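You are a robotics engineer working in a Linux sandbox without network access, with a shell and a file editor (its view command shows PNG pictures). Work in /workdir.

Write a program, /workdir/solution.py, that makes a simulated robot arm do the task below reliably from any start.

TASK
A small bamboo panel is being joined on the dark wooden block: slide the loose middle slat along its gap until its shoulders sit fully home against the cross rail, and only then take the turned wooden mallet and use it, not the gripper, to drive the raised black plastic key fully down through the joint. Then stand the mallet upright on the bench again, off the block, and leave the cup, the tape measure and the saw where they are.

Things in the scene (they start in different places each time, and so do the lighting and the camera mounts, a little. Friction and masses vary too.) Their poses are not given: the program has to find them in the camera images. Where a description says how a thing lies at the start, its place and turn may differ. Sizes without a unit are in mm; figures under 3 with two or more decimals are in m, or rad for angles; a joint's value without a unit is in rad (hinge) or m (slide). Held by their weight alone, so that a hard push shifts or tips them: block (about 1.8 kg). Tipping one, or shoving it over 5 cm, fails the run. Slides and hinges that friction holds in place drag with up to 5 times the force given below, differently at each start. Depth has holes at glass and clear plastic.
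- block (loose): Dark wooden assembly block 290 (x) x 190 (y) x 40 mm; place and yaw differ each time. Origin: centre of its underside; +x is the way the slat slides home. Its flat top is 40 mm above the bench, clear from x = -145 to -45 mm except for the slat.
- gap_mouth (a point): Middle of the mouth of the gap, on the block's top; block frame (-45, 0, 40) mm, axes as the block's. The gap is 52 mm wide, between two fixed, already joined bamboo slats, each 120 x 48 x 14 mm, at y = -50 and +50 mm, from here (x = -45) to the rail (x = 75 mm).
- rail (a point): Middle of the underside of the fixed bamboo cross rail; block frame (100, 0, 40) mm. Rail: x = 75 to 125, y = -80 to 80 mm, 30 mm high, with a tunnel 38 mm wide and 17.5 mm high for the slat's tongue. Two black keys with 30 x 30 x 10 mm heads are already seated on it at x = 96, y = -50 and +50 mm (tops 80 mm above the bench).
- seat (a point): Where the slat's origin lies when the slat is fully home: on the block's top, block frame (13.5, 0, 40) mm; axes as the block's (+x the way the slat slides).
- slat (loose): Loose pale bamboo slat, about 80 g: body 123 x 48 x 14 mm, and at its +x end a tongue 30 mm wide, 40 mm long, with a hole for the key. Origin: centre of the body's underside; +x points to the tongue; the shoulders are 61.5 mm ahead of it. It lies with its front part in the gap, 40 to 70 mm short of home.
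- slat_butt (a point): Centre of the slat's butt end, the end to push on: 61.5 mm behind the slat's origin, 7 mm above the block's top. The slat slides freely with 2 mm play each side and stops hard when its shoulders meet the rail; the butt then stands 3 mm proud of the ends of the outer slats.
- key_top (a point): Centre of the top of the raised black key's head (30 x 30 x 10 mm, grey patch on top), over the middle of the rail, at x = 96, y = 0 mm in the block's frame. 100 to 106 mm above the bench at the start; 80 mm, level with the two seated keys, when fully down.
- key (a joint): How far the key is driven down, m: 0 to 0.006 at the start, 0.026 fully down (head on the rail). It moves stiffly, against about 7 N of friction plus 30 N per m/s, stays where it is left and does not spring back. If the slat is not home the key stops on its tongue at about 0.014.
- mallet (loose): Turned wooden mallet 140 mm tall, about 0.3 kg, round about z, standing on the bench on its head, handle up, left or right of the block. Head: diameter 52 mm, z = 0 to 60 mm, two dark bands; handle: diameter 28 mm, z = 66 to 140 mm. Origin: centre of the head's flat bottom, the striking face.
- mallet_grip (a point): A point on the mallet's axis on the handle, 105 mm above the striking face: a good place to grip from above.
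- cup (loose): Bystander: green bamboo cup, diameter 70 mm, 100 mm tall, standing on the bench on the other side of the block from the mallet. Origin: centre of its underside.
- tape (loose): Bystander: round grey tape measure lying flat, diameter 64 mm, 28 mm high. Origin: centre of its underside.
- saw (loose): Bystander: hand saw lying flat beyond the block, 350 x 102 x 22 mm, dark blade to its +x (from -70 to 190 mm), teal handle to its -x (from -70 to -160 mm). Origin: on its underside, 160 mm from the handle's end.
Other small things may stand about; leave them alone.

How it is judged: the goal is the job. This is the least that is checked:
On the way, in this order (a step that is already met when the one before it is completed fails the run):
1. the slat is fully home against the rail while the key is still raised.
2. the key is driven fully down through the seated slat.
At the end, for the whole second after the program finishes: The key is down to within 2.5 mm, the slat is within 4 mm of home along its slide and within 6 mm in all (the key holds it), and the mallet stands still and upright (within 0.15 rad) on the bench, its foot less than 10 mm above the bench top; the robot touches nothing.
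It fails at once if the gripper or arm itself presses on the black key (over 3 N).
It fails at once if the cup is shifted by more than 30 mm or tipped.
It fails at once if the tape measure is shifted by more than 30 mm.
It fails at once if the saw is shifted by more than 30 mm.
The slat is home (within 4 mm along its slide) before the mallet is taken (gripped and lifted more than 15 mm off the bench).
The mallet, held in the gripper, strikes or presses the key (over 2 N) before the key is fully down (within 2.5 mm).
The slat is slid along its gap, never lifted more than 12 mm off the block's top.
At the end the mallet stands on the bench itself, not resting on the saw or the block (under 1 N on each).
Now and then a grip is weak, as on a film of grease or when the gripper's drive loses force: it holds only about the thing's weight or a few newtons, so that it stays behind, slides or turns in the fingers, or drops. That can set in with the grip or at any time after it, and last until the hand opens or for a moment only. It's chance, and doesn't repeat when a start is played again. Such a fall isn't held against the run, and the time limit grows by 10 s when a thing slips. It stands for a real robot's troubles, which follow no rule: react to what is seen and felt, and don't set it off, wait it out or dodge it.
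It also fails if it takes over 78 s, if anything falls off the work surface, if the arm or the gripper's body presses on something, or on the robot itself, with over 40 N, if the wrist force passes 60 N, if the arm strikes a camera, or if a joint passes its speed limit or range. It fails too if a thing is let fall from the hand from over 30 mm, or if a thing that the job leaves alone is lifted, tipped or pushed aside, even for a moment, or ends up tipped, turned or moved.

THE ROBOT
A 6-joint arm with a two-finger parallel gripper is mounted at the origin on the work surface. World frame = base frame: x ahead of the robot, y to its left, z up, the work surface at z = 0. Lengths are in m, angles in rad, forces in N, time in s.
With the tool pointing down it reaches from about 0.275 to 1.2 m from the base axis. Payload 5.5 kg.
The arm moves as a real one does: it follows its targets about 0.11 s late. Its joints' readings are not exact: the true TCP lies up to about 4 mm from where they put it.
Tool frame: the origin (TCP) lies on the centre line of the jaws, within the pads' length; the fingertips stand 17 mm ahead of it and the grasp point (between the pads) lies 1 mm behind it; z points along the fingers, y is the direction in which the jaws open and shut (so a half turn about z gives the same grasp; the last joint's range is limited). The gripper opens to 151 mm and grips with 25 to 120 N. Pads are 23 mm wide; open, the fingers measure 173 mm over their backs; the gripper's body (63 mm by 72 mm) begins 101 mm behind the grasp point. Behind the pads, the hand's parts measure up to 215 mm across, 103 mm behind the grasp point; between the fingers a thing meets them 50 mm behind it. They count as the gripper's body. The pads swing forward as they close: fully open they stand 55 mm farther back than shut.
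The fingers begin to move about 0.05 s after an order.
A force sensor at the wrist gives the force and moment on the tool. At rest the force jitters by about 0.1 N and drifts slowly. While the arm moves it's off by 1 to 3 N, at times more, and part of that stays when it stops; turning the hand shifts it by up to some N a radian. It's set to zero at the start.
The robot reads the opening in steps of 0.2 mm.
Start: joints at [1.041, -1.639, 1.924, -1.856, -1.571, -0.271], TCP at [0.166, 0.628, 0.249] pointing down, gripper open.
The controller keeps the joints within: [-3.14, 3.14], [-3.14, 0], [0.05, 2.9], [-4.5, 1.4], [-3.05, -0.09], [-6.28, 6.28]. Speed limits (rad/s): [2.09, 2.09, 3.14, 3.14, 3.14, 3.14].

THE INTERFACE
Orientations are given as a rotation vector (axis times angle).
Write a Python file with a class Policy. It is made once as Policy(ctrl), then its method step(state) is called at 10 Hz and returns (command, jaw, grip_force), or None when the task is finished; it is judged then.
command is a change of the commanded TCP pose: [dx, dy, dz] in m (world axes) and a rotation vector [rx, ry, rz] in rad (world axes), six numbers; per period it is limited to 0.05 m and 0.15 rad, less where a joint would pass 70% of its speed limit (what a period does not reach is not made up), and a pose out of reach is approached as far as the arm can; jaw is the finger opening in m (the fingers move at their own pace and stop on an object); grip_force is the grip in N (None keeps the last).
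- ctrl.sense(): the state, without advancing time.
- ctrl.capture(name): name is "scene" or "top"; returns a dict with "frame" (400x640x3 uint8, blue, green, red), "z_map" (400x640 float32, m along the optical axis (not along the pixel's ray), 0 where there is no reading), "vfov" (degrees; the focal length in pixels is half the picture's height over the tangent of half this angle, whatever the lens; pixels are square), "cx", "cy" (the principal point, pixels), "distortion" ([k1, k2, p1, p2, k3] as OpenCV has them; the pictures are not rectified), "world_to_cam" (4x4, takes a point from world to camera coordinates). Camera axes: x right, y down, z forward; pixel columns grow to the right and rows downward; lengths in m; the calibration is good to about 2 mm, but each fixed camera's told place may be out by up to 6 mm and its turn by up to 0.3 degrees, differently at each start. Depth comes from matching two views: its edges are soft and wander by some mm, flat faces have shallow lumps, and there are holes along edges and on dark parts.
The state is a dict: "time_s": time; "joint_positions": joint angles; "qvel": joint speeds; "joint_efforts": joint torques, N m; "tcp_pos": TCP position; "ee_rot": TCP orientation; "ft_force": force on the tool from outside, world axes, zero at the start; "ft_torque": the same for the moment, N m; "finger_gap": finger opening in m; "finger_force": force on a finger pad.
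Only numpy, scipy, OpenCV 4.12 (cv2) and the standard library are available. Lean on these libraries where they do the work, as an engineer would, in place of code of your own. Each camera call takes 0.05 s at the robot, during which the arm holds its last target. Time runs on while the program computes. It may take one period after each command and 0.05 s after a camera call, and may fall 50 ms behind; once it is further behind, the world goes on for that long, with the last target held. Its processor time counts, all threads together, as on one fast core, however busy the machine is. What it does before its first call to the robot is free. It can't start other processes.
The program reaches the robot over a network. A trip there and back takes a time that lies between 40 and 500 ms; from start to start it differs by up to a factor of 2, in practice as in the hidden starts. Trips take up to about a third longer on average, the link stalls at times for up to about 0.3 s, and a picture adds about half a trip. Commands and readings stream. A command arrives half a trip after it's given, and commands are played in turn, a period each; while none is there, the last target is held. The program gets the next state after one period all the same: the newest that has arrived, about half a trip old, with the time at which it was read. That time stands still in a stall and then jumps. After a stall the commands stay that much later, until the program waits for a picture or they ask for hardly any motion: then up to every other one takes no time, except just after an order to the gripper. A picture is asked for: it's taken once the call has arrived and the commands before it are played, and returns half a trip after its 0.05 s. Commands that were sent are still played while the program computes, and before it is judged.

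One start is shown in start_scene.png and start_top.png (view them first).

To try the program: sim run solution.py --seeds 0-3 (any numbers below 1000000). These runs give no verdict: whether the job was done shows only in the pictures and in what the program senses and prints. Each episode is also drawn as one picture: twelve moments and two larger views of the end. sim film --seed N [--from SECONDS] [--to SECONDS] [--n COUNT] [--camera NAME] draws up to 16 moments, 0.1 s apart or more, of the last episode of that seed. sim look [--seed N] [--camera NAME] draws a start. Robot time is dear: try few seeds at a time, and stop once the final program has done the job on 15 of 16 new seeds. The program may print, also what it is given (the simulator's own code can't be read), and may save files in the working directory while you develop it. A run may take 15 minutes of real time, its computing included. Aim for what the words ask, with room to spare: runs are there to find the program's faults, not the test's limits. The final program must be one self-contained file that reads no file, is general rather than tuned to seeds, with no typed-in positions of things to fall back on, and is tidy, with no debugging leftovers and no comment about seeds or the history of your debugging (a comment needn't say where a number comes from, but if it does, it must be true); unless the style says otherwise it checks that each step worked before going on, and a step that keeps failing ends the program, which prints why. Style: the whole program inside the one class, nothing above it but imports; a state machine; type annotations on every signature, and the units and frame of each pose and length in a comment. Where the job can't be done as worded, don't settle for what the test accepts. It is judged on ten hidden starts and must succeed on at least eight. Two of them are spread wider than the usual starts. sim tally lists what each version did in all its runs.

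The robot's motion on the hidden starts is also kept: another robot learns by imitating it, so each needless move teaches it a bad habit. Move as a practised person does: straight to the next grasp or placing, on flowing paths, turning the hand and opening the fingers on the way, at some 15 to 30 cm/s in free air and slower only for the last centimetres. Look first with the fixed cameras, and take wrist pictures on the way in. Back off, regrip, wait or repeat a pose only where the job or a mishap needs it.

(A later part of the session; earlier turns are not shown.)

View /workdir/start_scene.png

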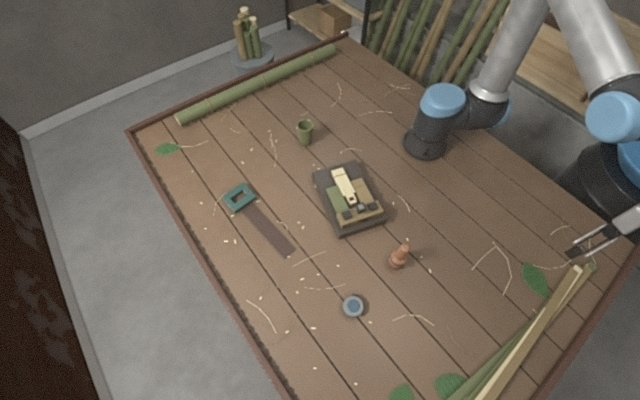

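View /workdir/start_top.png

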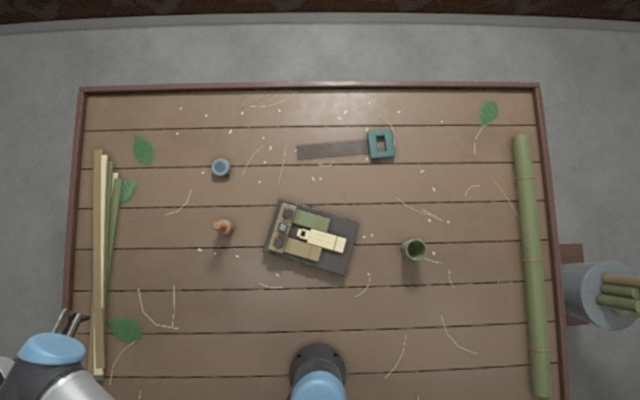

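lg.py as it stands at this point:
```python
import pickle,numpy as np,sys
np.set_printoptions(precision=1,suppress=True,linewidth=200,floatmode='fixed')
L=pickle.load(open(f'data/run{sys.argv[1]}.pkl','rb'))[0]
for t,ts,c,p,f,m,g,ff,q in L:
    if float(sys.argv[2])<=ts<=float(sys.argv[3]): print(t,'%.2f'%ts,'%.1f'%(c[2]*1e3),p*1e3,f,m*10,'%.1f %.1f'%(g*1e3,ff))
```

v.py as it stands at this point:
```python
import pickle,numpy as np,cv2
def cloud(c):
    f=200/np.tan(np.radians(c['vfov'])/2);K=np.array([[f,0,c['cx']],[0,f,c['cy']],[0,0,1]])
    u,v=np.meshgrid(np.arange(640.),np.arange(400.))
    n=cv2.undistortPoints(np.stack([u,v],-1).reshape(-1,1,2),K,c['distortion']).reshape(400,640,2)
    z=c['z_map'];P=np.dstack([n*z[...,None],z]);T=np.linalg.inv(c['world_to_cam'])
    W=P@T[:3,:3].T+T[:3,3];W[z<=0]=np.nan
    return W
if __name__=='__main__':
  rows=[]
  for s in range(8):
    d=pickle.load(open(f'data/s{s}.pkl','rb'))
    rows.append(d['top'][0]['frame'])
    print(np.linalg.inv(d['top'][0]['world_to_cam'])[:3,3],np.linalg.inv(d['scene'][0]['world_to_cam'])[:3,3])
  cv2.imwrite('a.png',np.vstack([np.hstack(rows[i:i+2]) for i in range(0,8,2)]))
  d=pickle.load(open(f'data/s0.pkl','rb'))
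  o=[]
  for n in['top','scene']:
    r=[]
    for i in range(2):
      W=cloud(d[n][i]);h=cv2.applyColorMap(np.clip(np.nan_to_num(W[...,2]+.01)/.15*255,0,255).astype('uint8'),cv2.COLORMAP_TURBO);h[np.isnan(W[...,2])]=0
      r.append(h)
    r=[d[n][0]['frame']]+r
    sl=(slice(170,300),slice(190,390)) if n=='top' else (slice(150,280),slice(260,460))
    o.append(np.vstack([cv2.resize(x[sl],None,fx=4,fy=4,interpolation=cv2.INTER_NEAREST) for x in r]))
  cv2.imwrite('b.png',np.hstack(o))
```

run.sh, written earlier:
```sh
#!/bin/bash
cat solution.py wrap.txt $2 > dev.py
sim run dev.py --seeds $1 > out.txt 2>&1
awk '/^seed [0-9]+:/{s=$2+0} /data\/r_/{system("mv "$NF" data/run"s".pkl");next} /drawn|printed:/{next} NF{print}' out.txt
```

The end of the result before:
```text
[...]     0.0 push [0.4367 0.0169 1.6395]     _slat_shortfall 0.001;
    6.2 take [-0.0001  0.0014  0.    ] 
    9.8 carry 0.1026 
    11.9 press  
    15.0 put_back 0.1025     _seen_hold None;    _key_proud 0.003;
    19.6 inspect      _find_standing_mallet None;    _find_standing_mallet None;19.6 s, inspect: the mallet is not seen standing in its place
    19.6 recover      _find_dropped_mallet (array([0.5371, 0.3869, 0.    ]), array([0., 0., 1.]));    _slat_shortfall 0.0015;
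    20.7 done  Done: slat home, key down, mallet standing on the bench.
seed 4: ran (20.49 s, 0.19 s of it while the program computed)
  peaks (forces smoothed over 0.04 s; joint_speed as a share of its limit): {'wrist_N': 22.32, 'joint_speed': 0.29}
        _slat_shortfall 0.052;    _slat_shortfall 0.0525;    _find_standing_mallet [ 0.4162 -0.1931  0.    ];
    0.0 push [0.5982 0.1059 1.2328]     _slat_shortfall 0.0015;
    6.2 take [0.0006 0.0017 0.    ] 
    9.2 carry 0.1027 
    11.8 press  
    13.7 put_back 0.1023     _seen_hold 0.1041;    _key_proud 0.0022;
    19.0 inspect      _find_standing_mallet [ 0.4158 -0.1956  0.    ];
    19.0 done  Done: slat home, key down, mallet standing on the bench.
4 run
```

```bash
cd /workdir; python3 lg.py 2 8.6 13.4; echo; python3 lg.py 1 4.4 6.8;  python3 lg.py 1 11.2 22; ls pics
```

```bash
cd /workdir; cat > shots.py <<'E'
import pickle,numpy as np,cv2,sys
from v import cloud
rows=[]
for s in sys.argv[1:]:
  S=pickle.load(open(f'data/run{s}.pkl','rb'))[1];o=[]
  for ph,n,p,c in S[2:8]:
    q=c['world_to_cam']@np.r_[p[:2],.08,1];f=200/np.tan(np.radians(c['vfov'])/2);x,y=int(q[0]/q[2]*f+320),int(q[1]/q[2]*f+200)
    W=cloud(c);h=cv2.applyColorMap(np.clip(np.nan_to_num(W[...,2]+.01)/.25*255,0,255).astype('uint8'),cv2.COLORMAP_TURBO);h[np.isnan(W[...,2])]=0
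    im=np.vstack([cv2.resize(cv2.getRectSubPix(i,(88,66),(x,y)),None,fx=3,fy=3,interpolation=cv2.INTER_CUBIC) for i in(c['frame'],h)]);cv2.putText(im,f'{s} {ph} {n}',(3,14),0,.5,(255,255,255));o.append(im)
  rows.append(np.hstack(o+[o[0]*0]*(6-len(o))))
cv2.imwrite('a.png',np.vstack(rows))
E
python3 shots.py 1 2 3
```

View /workdir/a.png

```text
take 8.66 105.4 [521.8 295.5 141.8] [ 0.7  0.2 -0.2] [ 0.3 -0.1 -0.0] 59.9 0.0
take 8.76 102.0 [521.4 295.5 125.7] [ 0.5  0.0 -1.1] [ 0.2  0.1 -0.0] 59.9 0.0
take 8.86 102.0 [521.4 295.5 113.6] [-0.5 -0.6 -0.1] [ 0.0 -0.2  0.0] 59.9 0.0
take 8.96 102.0 [521.2 295.5 105.4] [-0.7 -0.3 -1.0] [0.0 0.1 0.0] 59.9 0.0
take 9.06 102.0 [521.2 295.5 102.4] [-0.1 -0.5 -0.3] [ 0.1 -0.1  0.0] 49.6 0.0
take 9.16 102.0 [521.4 295.5 102.0] [ 0.1 -0.4 -0.2] [ 0.2 -0.0 -0.0] 33.8 0.0
carry 9.26 105.5 [522.1 295.7 102.6] [-1.8 -0.5  8.2] [-1.1  6.4 -0.2] 23.9 111.0
carry 9.36 115.7 [522.0 295.7 102.6] [-1.3 -0.4  8.0] [-0.3  4.6 -0.1] 23.9 110.7
carry 9.46 132.9 [521.3 295.5 103.1] [-0.4 -0.3 -2.8] [-0.2  1.7 -0.2] 25.3 59.4
carry 9.55 153.5 [521.0 295.4 107.5] [ 0.2 -0.4 -2.4] [-0.0  1.3 -0.2] 27.3 8.7
carry 9.66 168.0 [521.1 295.5 119.8] [ 1.0 -0.7 -1.6] [ 0.4  0.5 -0.0] 27.3 6.3
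carry 9.76 181.0 [521.4 295.4 137.3] [-1.0 -0.8 -1.7] [1.1 2.1 0.1] 27.3 3.8
carry 9.86 194.7 [522.8 294.1 155.7] [0.1 0.2 0.1] [0.8 0.3 0.1] 17.5 0.0
recover 9.96 197.5 [526.7 288.6 170.5] [-0.6 -0.5  0.4] [ 1.3  0.8 -0.2] 0.2 0.0
recover 10.06 205.6 [534.7 277.2 183.9] [-0.4  0.5  1.4] [1.6 0.9 0.1] 0.0 0.0
recover 10.16 219.2 [542.3 267.0 194.1] [ 1.0 -1.6  1.5] [-2.6 -2.2 -0.0] 10.3 0.0
recover 10.25 238.3 [543.2 264.9 199.1] [ 0.0 -1.5 -0.6] [-0.4 -0.1 -0.2] 24.9 0.0
recover 10.36 257.4 [543.1 264.6 209.0] [ 0.1 -1.0 -0.5] [ 0.1  0.1 -0.1] 42.2 0.0
recover 10.46 271.1 [543.2 264.6 223.7] [-0.2 -0.3 -0.3] [0.2 0.0 0.0] 58.3 0.0
recover 10.56 279.2 [543.4 264.7 242.2] [ 0.3 -0.3 -0.7] [ 0.1 -0.2 -0.2] 59.9 0.0
recover 10.65 282.0 [543.6 264.7 258.4] [ 0.8  0.1 -0.2] [ 0.2 -0.0  0.2] 59.9 0.0
take 10.76 279.1 [543.6 264.7 272.2] [0.2 0.3 0.3] [ 0.1 -0.1 -0.1] 59.9 0.0
take 11.35 270.7 [543.3 264.7 282.0] [ 0.2 -0.4  0.0] [ 0.1 -0.1 -0.1] 59.9 0.0
take 11.45 256.7 [543.2 265.0 281.3] [ 0.1 -0.5  0.4] [-0.1 -0.3 -0.1] 59.9 0.0
take 11.56 237.0 [542.3 266.3 276.8] [ 0.4 -0.5  0.9] [-0.3 -0.3 -0.1] 59.9 0.0
take 11.66 212.9 [540.2 269.2 267.2] [ 0.2 -0.0  0.7] [-0.1 -0.4  0.1] 59.9 0.0
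take 11.75 188.6 [537.2 273.3 253.6] [0.8 0.1 1.5] [-0.2 -0.5 -0.1] 59.9 0.0
take 11.86 163.3 [532.3 279.8 231.6] [ 0.6 -1.2  1.0] [-0.0 -0.4 -0.0] 59.9 0.0
take 11.96 141.3 [527.6 285.8 207.9] [-0.2  0.4  1.6] [ 0.2  0.2 -0.1] 59.9 0.0
take 12.06 125.3 [524.2 290.2 183.3] [-0.2  0.4 -0.1] [ 0.6  0.2 -0.1] 59.9 0.0
take 12.16 113.9 [522.2 292.5 159.1] [-0.0  0.9 -0.8] [0.7 0.4 0.1] 59.9 0.0
take 12.26 105.1 [521.5 293.0 138.6] [ 0.6 -0.9 -0.8] [ 0.2  0.2 -0.0] 59.9 0.0
take 12.36 102.0 [521.4 293.0 123.5] [-0.2  0.3 -0.3] [ 0.2 -0.0 -0.0] 59.9 0.0
take 12.46 102.0 [521.5 293.0 112.5] [ 0.4 -0.8 -0.0] [0.1 0.2 0.0] 59.9 0.0
take 12.56 102.0 [521.3 293.0 105.1] [-0.1 -0.5 -0.6] [0.1 0.0 0.0] 59.9 0.0
take 12.66 102.0 [521.3 293.0 102.3] [-0.1 -0.4 -0.2] [ 0.2  0.0 -0.1] 49.6 0.0
take 12.75 102.0 [521.5 293.0 102.0] [ 0.0 -0.3  0.0] [-0.0 -0.2 -0.2] 35.0 0.0
carry 12.86 105.5 [522.2 293.2 102.7] [ 0.4 -0.1  6.4] [1.3 1.1 0.1] 23.9 110.9
carry 12.95 115.6 [522.2 293.2 102.7] [-0.3 -0.4  8.2] [ 1.2  2.4 -0.1] 23.9 111.0
carry 13.05 132.6 [521.6 293.0 103.1] [-0.3 -0.1 -4.1] [-0.2  0.7 -0.1] 23.9 111.1
carry 13.16 153.1 [521.0 292.9 107.9] [ 0.4 -0.4 -4.5] [0.0 0.3 0.0] 23.9 111.1
carry 13.26 167.7 [521.0 292.9 119.4] [ 0.1  1.7 -4.3] [ 0.2  0.1 -0.0] 23.9 111.1
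carry 13.36 180.8 [521.3 292.8 136.8] [ 0.2  0.1 -5.0] [ 0.4 -0.1 -0.0] 23.9 111.1

push 4.44 63.0 [485.6 -56.1  63.0] [2.1 2.7 0.3] [ 0.3 -0.3 -0.5] 0.0 0.0
push 4.54 63.0 [482.9 -48.7  63.0] [2.8 2.9 0.4] [-0.3 -0.4 -0.5] 0.0 0.1
push 4.64 63.0 [480.1 -41.2  63.0] [3.0 2.7 0.2] [-0.3 -0.4 -0.3] 0.0 0.1
push 4.74 63.0 [477.2 -33.8  63.0] [ 3.0  2.9 -0.0] [-0.4 -0.4 -0.4] 0.0 0.1
push 4.84 63.0 [474.4 -26.3  63.0] [2.6 3.1 0.0] [-0.2 -0.4 -0.4] 0.0 0.1
push 4.94 63.0 [471.5 -18.9  63.0] [2.4 2.8 0.2] [-0.3 -0.4 -0.3] 0.0 0.1
push 5.04 63.0 [468.9 -11.9  63.0] [1.7 3.6 0.5] [ 0.5 -0.2 -0.5] 0.0 0.1
push 5.14 63.0 [467.2  -7.5  63.0] [2.4 3.3 0.6] [ 0.7  0.1 -0.4] 0.0 0.1
push 5.24 63.0 [466.5  -5.8  63.0] [ 2.2  3.5 -0.0] [-0.2 -0.5 -0.5] -0.0 0.1
push 5.34 63.0 [466.2  -4.8  63.0] [2.2 2.9 0.1] [-0.3 -0.3 -0.5] -0.0 0.1
push 5.44 63.0 [465.9  -4.0  63.0] [2.5 2.9 0.3] [-0.2 -0.5 -0.4] -0.0 0.1
push 5.54 63.0 [465.5  -3.1  63.0] [2.7 3.0 0.4] [-0.3 -0.4 -0.4] 0.0 0.1
push 5.64 63.0 [465.2  -2.3  63.0] [ 2.5  3.0 -0.0] [-0.5 -0.5 -0.3] -0.0 0.1
push 5.74 63.0 [464.9  -1.5  63.0] [2.1 3.1 0.1] [-0.4 -0.4 -0.4] -0.0 0.1
push 5.84 63.0 [464.6  -0.6  63.0] [2.5 2.7 0.2] [-0.3 -0.4 -0.4] -0.0 0.1
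push 5.94 63.0 [464.3   0.2  63.0] [2.0 3.0 0.1] [-0.4 -0.4 -0.4] -0.0 0.1
push 6.04 63.0 [463.9   1.1  63.0] [2.3 2.7 0.3] [-0.4 -0.4 -0.5] -0.0 0.1
push 6.14 63.0 [463.6   1.9  63.0] [2.2 3.0 0.2] [-0.2 -0.4 -0.3] -0.0 0.1
take 6.24 64.8 [463.5   2.4  63.2] [ 3.1 -1.1 -0.2] [-16.8  -4.3  -0.4] -0.0 2.2
take 6.55 69.8 [462.9   4.2  63.2] [ 3.6 -0.8 -0.6] [-15.3  -5.7  -0.3] -0.0 2.1
take 6.65 80.3 [462.9   3.9  63.4] [ 2.0  3.4 -0.4] [ 0.6 -0.1 -0.5] -0.0 0.1
take 6.75 95.1 [463.6   1.7  65.0] [ 2.2  3.7 -0.5] [ 1.4  0.3 -0.5] -0.0 0.0
carry 11.25 227.2 [407.8 137.5 246.6] [ 2.6  4.9 -1.6] [ 3.6  0.3 -0.6] 23.9 111.1
carry 11.34 220.6 [406.9 145.6 243.6] [ 1.9  5.4 -1.5] [ 3.4  0.4 -0.5] 23.9 111.1
press 11.45 217.6 [406.4 149.0 236.0] [ 2.3  3.2 -2.8] [ 1.3  0.1 -0.3] 23.9 111.1
press 11.55 214.6 [406.2 149.5 228.1] [ 2.1  2.9 -2.4] [ 0.4 -0.2 -0.4] 23.9 111.1
press 11.65 211.6 [406.1 149.6 221.6] [ 2.0  2.7 -3.4] [ 0.3  0.0 -0.3] 23.9 111.1
press 11.75 208.6 [406.1 149.6 217.8] [ 2.3  3.1 -2.6] [ 0.3  0.0 -0.5] 23.9 111.1
press 11.85 205.6 [406.2 149.6 214.7] [ 1.9  2.9 -2.1] [ 0.2 -0.2 -0.4] 23.9 111.1
press 11.95 202.6 [406.2 149.6 211.7] [ 2.4  2.9 -2.3] [ 0.4 -0.2 -0.3] 23.9 111.1
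press 12.05 199.6 [406.2 149.6 208.7] [ 2.5  3.0 -2.6] [ 0.3 -0.2 -0.4] 23.9 111.1
press 12.15 196.6 [406.2 149.6 205.7] [ 2.2  3.3 -2.9] [ 0.4 -0.1 -0.5] 23.9 111.1
press 12.25 193.6 [406.7 149.5 203.5] [-0.3  3.5 10.2] [-0.9 13.3 -0.4] 23.9 112.8
press 12.35 190.6 [406.8 149.5 200.6] [-0.0  2.9  9.9] [-0.9 13.7 -0.4] 23.9 112.8
press 12.45 187.6 [406.8 149.5 197.6] [-0.4  3.0 10.4] [-1.0 13.9 -0.5] 23.9 112.8
press 12.55 185.7 [406.8 149.5 194.6] [-0.2  3.2 10.6] [-1.0 14.2 -0.5] 23.9 112.8
press 12.65 185.4 [406.8 149.5 191.6] [-0.5  3.3 10.6] [-1.1 14.3 -0.5] 23.9 112.8
press 12.75 185.0 [406.8 149.5 188.7] [-0.7  2.7 10.0] [-0.6 13.0 -0.4] 23.9 112.8
press 12.85 184.7 [406.8 149.5 186.8] [0.2 3.4 9.3] [-0.3 11.4 -0.4] 23.9 112.8
press 12.95 184.3 [406.8 149.5 186.1] [-0.1  3.4  9.6] [-0.4 11.9 -0.5] 23.9 112.8
press 13.05 184.0 [406.8 149.5 185.7] [-0.4  3.1  9.4] [-0.7 12.4 -0.5] 23.9 112.8
press 13.15 183.6 [406.8 149.5 185.3] [-0.4  3.1  9.3] [-0.5 12.7 -0.5] 23.9 112.8
press 13.24 183.3 [406.8 149.5 185.0] [-0.1  3.0  9.4] [-0.8 12.8 -0.5] 23.9 112.8
press 13.35 182.9 [406.8 149.5 184.6] [-0.0  3.2  9.3] [-0.7 12.6 -0.3] 23.9 112.8
press 13.45 182.6 [406.8 149.5 184.2] [-0.2  2.8  9.3] [-0.8 12.8 -0.4] 23.9 112.8
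press 13.55 182.3 [406.8 149.5 183.9] [-0.1  3.2  9.3] [-0.7 12.6 -0.4] 23.9 112.8
press 13.65 182.1 [406.8 149.5 183.5] [0.0 3.2 9.2] [-0.8 12.7 -0.6] 23.9 112.8
press 13.75 181.8 [406.8 149.5 183.2] [-0.1  3.2  9.3] [-0.7 12.5 -0.5] 23.9 112.8
press 13.85 181.5 [406.8 149.5 182.9] [-0.1  3.3  8.9] [-0.7 12.6 -0.6] 23.9 112.8
press 13.95 181.3 [406.8 149.5 182.6] [-0.3  3.2  9.1] [-0.8 12.6 -0.3] 23.9 112.8
press 14.05 181.0 [406.9 149.5 182.6] [-1.4  3.2 13.7] [-1.4 19.3 -0.3] 23.9 113.3
press 14.15 180.7 [407.1 149.5 182.5] [-1.5  3.2 16.2] [-1.3 20.0 -0.4] 23.9 113.6
put_back 14.25 184.1 [407.2 149.5 182.4] [-2.4  3.2 19.4] [-1.6 23.3 -0.6] 23.9 114.0
put_back 14.35 194.0 [407.4 149.5 182.4] [-3.0  3.0 22.4] [-1.9 26.6 -0.4] 23.9 114.4
put_back 14.45 210.5 [407.3 149.5 182.6] [-0.6  3.6  9.7] [-0.0 12.3 -0.4] 23.9 112.8
put_back 14.54 228.0 [406.2 149.6 184.1] [ 1.9  3.6 -4.7] [ 0.4  0.6 -0.4] 23.9 111.1
put_back 14.65 238.5 [405.9 149.6 193.3] [ 2.2  2.7 -4.3] [ 0.3  0.1 -0.4] 23.9 111.1
put_back 14.75 244.3 [406.1 149.5 208.2] [ 2.8  3.0 -3.9] [ 0.4 -0.3 -0.3] 23.9 111.1
put_back 14.85 246.9 [406.5 148.8 224.6] [ 2.2  3.9 -0.3] [ 1.6 -0.1 -0.5] 23.9 111.1
put_back 14.95 246.9 [407.1 145.1 236.2] [ 1.6  3.8 -2.1] [ 2.8  0.1 -0.3] 23.9 111.1
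put_back 15.05 245.7 [408.1 136.0 242.9] [ 2.0  5.2 -1.7] [ 3.5  0.3 -0.4] 23.9 111.1
put_back 15.15 243.5 [410.1 119.9 246.0] [ 1.9  4.0 -2.4] [ 3.5  0.3 -0.3] 23.9 111.1
put_back 15.25 240.8 [412.9  97.4 246.5] [ 1.8  4.2 -2.8] [ 1.9  0.1 -0.3] 23.9 111.1
put_back 15.35 237.9 [416.1  71.4 245.5] [ 2.9  2.7 -2.4] [ 0.4 -0.0 -0.2] 23.9 111.1
put_back 15.45 235.0 [419.3  44.6 243.5] [ 1.2  3.1 -2.3] [ 0.3 -0.1 -0.4] 23.9 111.1
put_back 15.55 232.1 [422.5  17.7 240.9] [ 1.4  3.6 -2.5] [ 0.4 -0.1 -0.4] 23.9 111.1
put_back 15.65 229.2 [425.7  -9.1 238.1] [ 1.3  3.6 -3.1] [ 0.4 -0.0 -0.5] 23.9 111.1
put_back 15.75 226.1 [428.8 -35.9 235.2] [ 2.2  4.5 -4.4] [ 0.4 -0.2 -0.3] 23.9 111.1
put_back 15.85 222.4 [432.0 -62.8 232.3] [ 1.8  3.2 -2.3] [ 0.4 -0.2 -0.5] 23.9 111.1
put_back 15.95 218.4 [435.3 -89.6 229.4] [ 2.6  2.7 -2.3] [ 0.4 -0.1 -0.3] 23.9 111.1
put_back 16.05 213.3 [ 438.5 -116.4  226.3] [ 1.8  2.8 -3.6] [ 0.4 -0.1 -0.3] 23.9 111.1
put_back 16.15 206.1 [ 441.6 -143.0  222.7] [ 1.8  3.3 -2.5] [-0.2 -0.3 -0.4] 23.9 111.1
put_back 16.25 195.0 [ 444.5 -167.6  218.6] [ 2.1  2.6 -3.3] [-2.4 -0.5 -0.4] 23.9 111.1
put_back 16.35 177.2 [ 446.7 -186.6  213.5] [ 1.7  1.2 -2.1] [-3.4 -0.5 -0.5] 23.9 111.1
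put_back 16.45 160.7 [ 448.0 -198.2  206.3] [ 2.5  2.1 -2.0] [-2.8 -0.5 -0.3] 23.9 111.1
put_back 16.55 150.8 [ 448.7 -203.5  195.2] [ 2.0  2.2 -1.8] [-1.5 -0.6 -0.5] 23.9 111.1
put_back 16.65 147.4 [ 448.8 -204.9  179.3] [ 2.1  2.7 -2.5] [ 0.0 -0.2 -0.6] 23.9 111.1
put_back 16.74 144.3 [ 448.6 -204.9  164.5] [ 2.2  4.2 -3.8] [ 0.5 -0.0 -0.6] 23.9 111.1
put_back 17.07 135.0 [ 448.5 -204.8  147.2] [ 2.0  3.1 -2.9] [ 0.4 -0.2 -0.4] 23.9 111.1
put_back 17.17 126.4 [ 448.7 -204.9  146.8] [ 2.2  3.1 -2.0] [ 0.3 -0.3 -0.4] 23.9 111.1
put_back 17.27 120.8 [ 448.8 -205.1  143.7] [ 2.2  2.5 -1.8] [ 0.1 -0.5 -0.3] 23.9 111.1
put_back 17.37 117.3 [ 448.8 -205.0  136.0] [ 2.2  2.5 -3.5] [ 0.3 -0.1 -0.3] 23.9 111.1
put_back 17.47 116.8 [ 448.6 -204.9  127.7] [ 2.6  3.2 -3.3] [ 0.6 -0.2 -0.5] 23.9 111.1
put_back 17.57 116.4 [ 448.5 -204.8  121.5] [ 1.9  3.4 -3.3] [ 0.5 -0.3 -0.4] 23.9 111.1
put_back 17.67 115.9 [ 448.5 -204.8  117.9] [ 2.0  3.1 -3.3] [ 0.6 -0.4 -0.4] 23.9 111.1
put_back 17.77 115.4 [ 448.5 -204.8  116.7] [ 2.0  3.2 -2.8] [ 0.4 -0.2 -0.4] 23.9 111.1
put_back 17.87 115.0 [ 448.6 -204.9  116.2] [ 2.5  3.4 -2.5] [ 0.4 -0.4 -0.5] 23.9 111.1
put_back 17.97 114.5 [ 448.6 -204.9  115.7] [ 2.4  3.5 -2.6] [ 0.4 -0.2 -0.5] 23.9 111.1
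put_back 18.06 114.0 [ 448.6 -204.9  115.3] [ 2.4  3.5 -2.6] [ 0.3 -0.2 -0.4] 23.9 111.1
put_back 18.17 113.5 [ 448.6 -204.9  114.8] [ 2.1  3.2 -2.5] [ 0.5 -0.2 -0.4] 23.9 111.1
put_back 18.27 113.1 [ 448.6 -204.9  114.3] [ 2.4  3.1 -2.6] [ 0.5  0.0 -0.5] 23.9 111.1
put_back 18.37 112.6 [ 448.6 -204.9  113.8] [ 2.4  3.0 -2.4] [ 0.3 -0.2 -0.5] 23.9 111.1
put_back 18.46 112.1 [ 448.6 -204.9  113.4] [ 2.1  2.9 -2.3] [ 0.2 -0.2 -0.3] 23.9 111.1
put_back 18.57 111.7 [ 448.6 -204.9  112.9] [ 1.9  3.1 -2.3] [ 0.3 -0.2 -0.5] 23.9 111.1
put_back 18.66 111.2 [ 448.6 -204.9  112.5] [ 2.2  3.1 -2.6] [ 0.3 -0.2 -0.3] 23.9 111.1
put_back 18.77 110.7 [ 448.6 -204.9  112.0] [ 2.3  3.4 -2.5] [ 0.3 -0.2 -0.3] 23.9 111.1
put_back 18.87 110.2 [ 448.6 -204.9  111.5] [ 2.4  2.9 -2.4] [ 0.2 -0.2 -0.3] 23.9 111.1
put_back 18.96 109.8 [ 448.6 -204.9  111.1] [ 2.5  2.9 -2.7] [ 0.3 -0.3 -0.4] 23.9 111.1
put_back 19.07 109.3 [ 448.6 -204.9  110.5] [ 2.2  2.9 -2.6] [ 0.4 -0.3 -0.3] 23.9 111.1
put_back 19.17 108.8 [ 448.6 -204.9  110.1] [ 2.1  2.7 -2.6] [ 0.5 -0.4 -0.3] 23.9 111.1
put_back 19.27 108.4 [ 448.6 -204.9  109.6] [ 2.3  2.7 -2.7] [ 0.3 -0.1 -0.4] 23.9 111.1
put_back 19.37 107.9 [ 448.6 -204.9  109.1] [ 2.3  2.7 -2.7] [ 0.4 -0.1 -0.5] 23.9 111.1
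put_back 19.47 107.4 [ 448.6 -204.9  108.7] [ 2.2  2.8 -2.6] [ 0.3 -0.4 -0.3] 23.9 111.1
put_back 19.57 106.9 [ 448.6 -204.9  108.2] [ 2.3  2.9 -2.6] [ 0.3 -0.2 -0.4] 23.9 111.1
put_back 19.67 106.5 [ 448.6 -204.9  107.7] [ 2.0  3.0 -2.6] [ 0.4 -0.3 -0.4] 23.9 111.1
put_back 19.77 106.0 [ 448.6 -204.9  107.2] [ 2.2  2.9 -2.9] [ 0.1 -0.2 -0.4] 23.9 111.1
put_back 19.87 105.5 [ 448.6 -204.9  106.8] [ 2.3  3.0 -2.8] [ 0.3 -0.2 -0.5] 23.9 111.1
put_back 19.97 105.1 [ 448.6 -204.9  106.3] [ 2.3  3.3 -2.6] [ 0.3 -0.3 -0.6] 23.9 111.1
put_back 20.07 104.6 [ 448.6 -204.9  105.8] [ 1.8  2.9 -2.5] [ 0.3 -0.2 -0.5] 23.9 111.1
put_back 20.17 104.1 [ 448.6 -204.9  105.4] [ 2.1  3.2 -2.8] [ 0.5 -0.2 -0.6] 23.9 111.1
put_back 20.27 103.6 [ 448.6 -204.9  104.9] [ 2.3  3.4 -2.8] [ 0.4 -0.3 -0.5] 23.9 111.1
put_back 20.37 103.2 [ 448.6 -204.9  104.4] [ 2.2  2.9 -2.7] [ 0.5 -0.2 -0.5] 23.9 111.1
put_back 20.47 102.7 [ 448.6 -204.9  103.9] [ 2.3  3.0 -2.9] [ 0.1 -0.2 -0.5] 23.9 111.1
put_back 20.57 102.2 [ 448.6 -204.9  103.5] [ 2.2  2.9 -2.8] [ 0.2 -0.2 -0.4] 23.9 111.1
put_back 20.67 101.8 [ 448.6 -204.9  103.0] [ 2.2  3.0 -2.8] [ 0.3 -0.3 -0.5] 23.9 111.1
put_back 20.77 102.7 [ 448.7 -205.0  102.7] [1.4 3.7 3.8] [ 3.2  4.8 -0.5] 23.9 112.0
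put_back 20.87 102.7 [ 449.0 -205.3  102.6] [ 0.5  4.6 10.1] [ 7.8  9.3 -0.8] 23.9 112.8
put_back 20.97 102.7 [ 449.2 -205.4  102.6] [0.9 4.9 9.3] [ 7.2  8.1 -0.8] 23.9 113.1
put_back 21.07 102.7 [ 448.8 -205.1  102.6] [ 1.8  3.3 -0.3] [ 0.8  0.4 -0.5] 28.9 0.0
put_back 21.17 106.3 [ 448.8 -205.1  102.7] [2.2 3.1 0.3] [ 0.4 -0.0 -0.5] 44.8 0.0
put_back 21.27 116.6 [ 448.8 -205.1  102.7] [2.5 2.8 0.1] [ 0.4 -0.2 -0.3] 59.5 0.0
put_back 21.37 134.0 [ 448.7 -205.0  103.1] [ 2.4  2.8 -0.6] [ 0.4 -0.2 -0.4] 59.9 0.0
put_back 21.47 156.5 [ 448.6 -204.9  106.7] [ 2.2  2.9 -1.3] [ 0.4 -0.0 -0.4] 59.9 0.0
put_back 21.57 173.8 [ 448.5 -204.8  116.2] [ 1.6  2.4 -1.5] [ 0.4 -0.2 -0.5] 59.9 0.0
put_back 21.67 184.2 [ 448.6 -204.9  132.3] [ 2.4  3.3 -0.7] [ 0.4 -0.2 -0.3] 59.9 0.0
put_back 21.77 187.7 [ 448.9 -205.2  152.9] [2.3 2.6 0.9] [ 0.1 -0.3 -0.4] 59.9 0.0
done 21.86 187.7 [ 449.1 -205.3  169.4] [2.1 2.7 2.4] [ 0.3 -0.2 -0.4] 59.9 0.0
film_13_1.png
film_13_2.png
film_13_3.png
film_13_4.png
film_9_0.png
```

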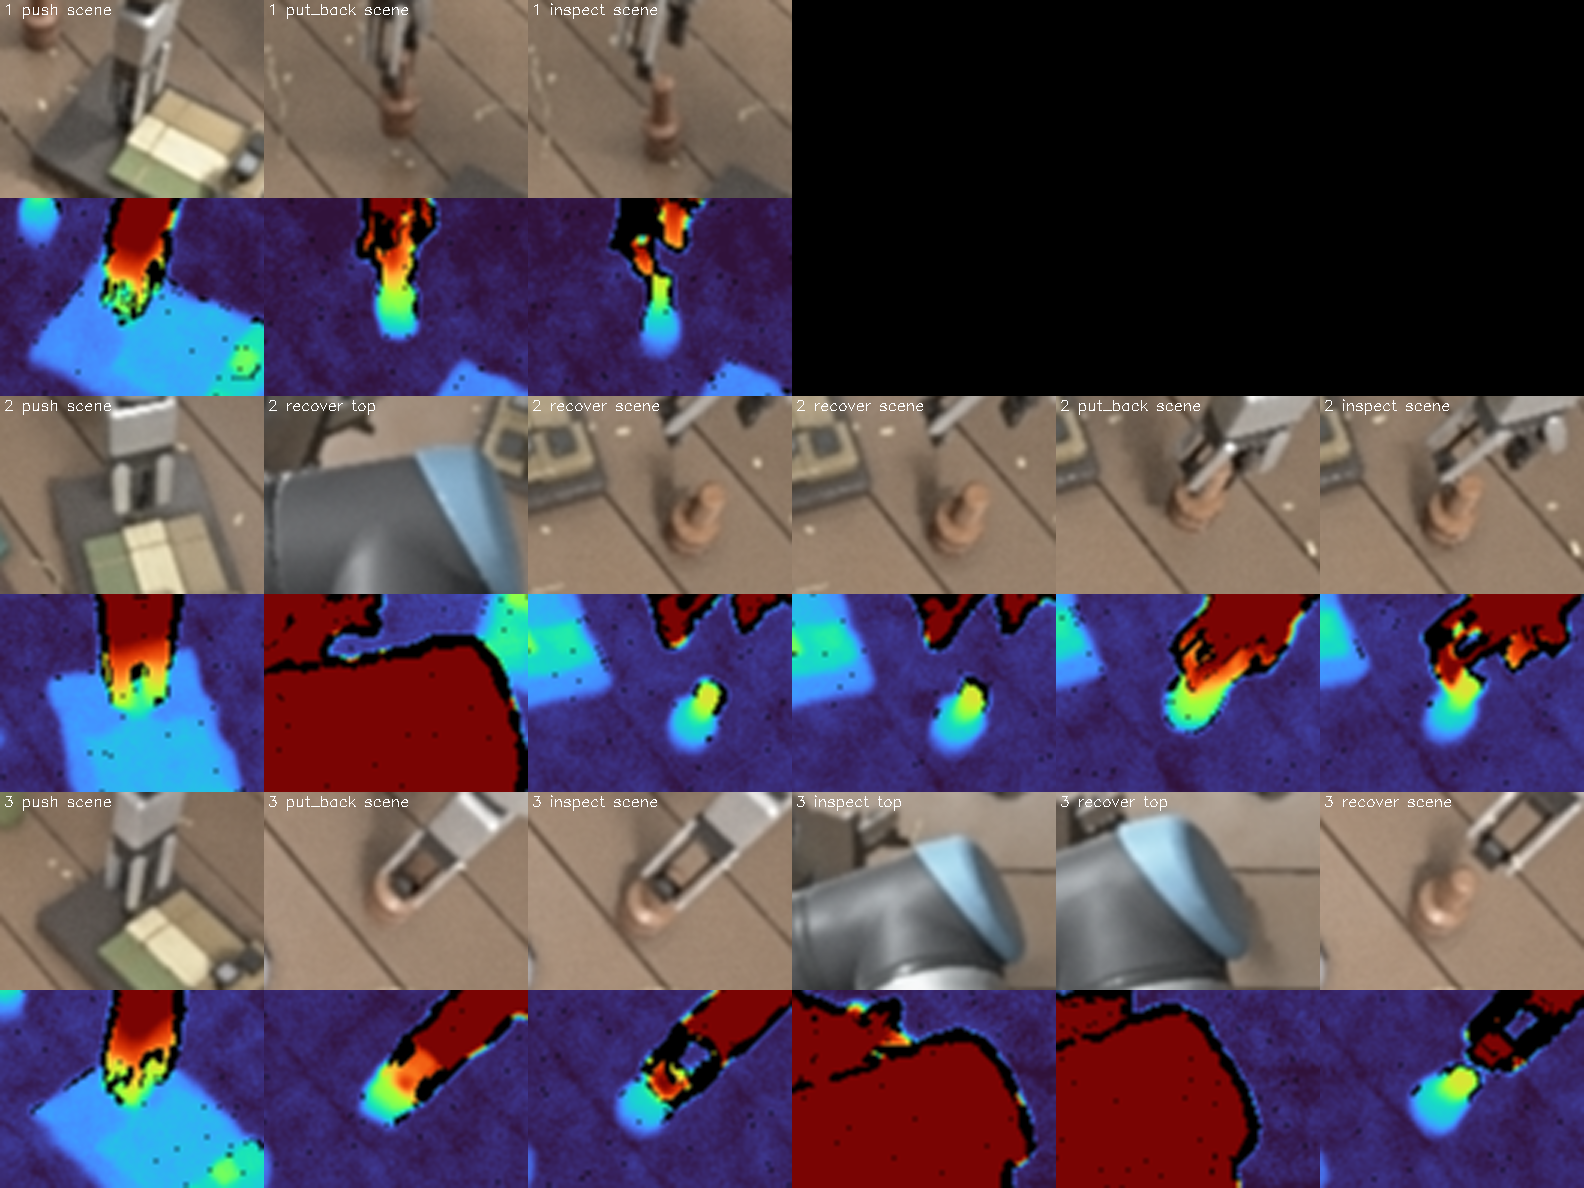

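```bash
cd /workdir; cat > x1.txt <<'E'
    def _push(s):
        yield from ()
        return 'take'
    def _carry(s):
        s.GRIP_FORCE=25
        for _ in range(5): yield s._command(s.position)
        for _ in range(28):
            print('%.0f/%.0f'%(s.forces[-1][2],s.sensed['finger_force']),end=' ')
            if s.forces[-1][2]>42: break
            yield s._command(s.position-[0,0,.00015*s.fresh])
        for _ in range(4):
            yield s._command(s.position);print('%.0f'%s.forces[-1][2],end=' ')
        return 'done'
E
./run.sh 5-7 x1.txt
```

```text
seed 5: ran (9.53 s, 0.16 s of it while the program computed)
  peaks (forces smoothed over 0.04 s; joint_speed as a share of its limit): {'wrist_N': 52.65, 'joint_speed': 0.4}
        _slat_shortfall 0.069;    _slat_shortfall 0.07;    _find_standing_mallet [ 0.4517 -0.3534  0.    ];
    0.0 push [0.44   0.0202 1.3991] 
    0.0 take [0. 0. 0.] 
    5.6 carry 0.1026 9/110 8/110 9/110 12/110 15/111 17/111 21/111 23/112 26/112 26/112 30/113 33/113 36/113 34/113 39/114 41/114 44/114 47 49 49 44 
    8.1 done  Done: slat home, key down, mallet standing on the bench.
seed 6: ran (9.56 s, 0.14 s of it while the program computed)
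  peaks (forces smoothed over 0.04 s; joint_speed as a share of its limit): {'wrist_N': 47.63, 'joint_speed': 0.4}
        _slat_shortfall 0.0415;    _slat_shortfall 0.0415;    _find_standing_mallet [ 0.4204 -0.3414  0.    ];
    0.0 push [ 0.4933 -0.0292  1.475 ] 
    0.0 take [0. 0. 0.] 
    5.6 carry 0.1027 9/111 9/111 9/112 13/112 16/112 19/113 21/113 23/113 26/114 28/114 30/114 32/114 34/115 35/115 35/115 40/116 42/116 42 46 46 46 
    8.1 done  Done: slat home, key down, mallet standing on the bench.
seed 7: ran (10.27 s, 0.16 s of it while the program computed)
  peaks (forces smoothed over 0.04 s; joint_speed as a share of its limit): {'wrist_N': 46.6, 'joint_speed': 0.4}
        _slat_shortfall 0.0625;    _slat_shortfall 0.062;    _find_standing_mallet [ 0.5083 -0.4043  0.    ];
    0.0 push [ 0.481  -0.0925  1.3503] 
    0.0 take [0. 0. 0.] 
    5.9 carry 0.1026 9/110 9/110 9/110 11/110 13/110 16/111 18/111 20/111 22/111 23/112 25/112 28/112 29/112 30/113 32/113 34/113 36/113 37/114 39/114 41/114 42/114 44 45 45 45 
    8.8 done  Done: slat home, key down, mallet standing on the bench.
3 run
```

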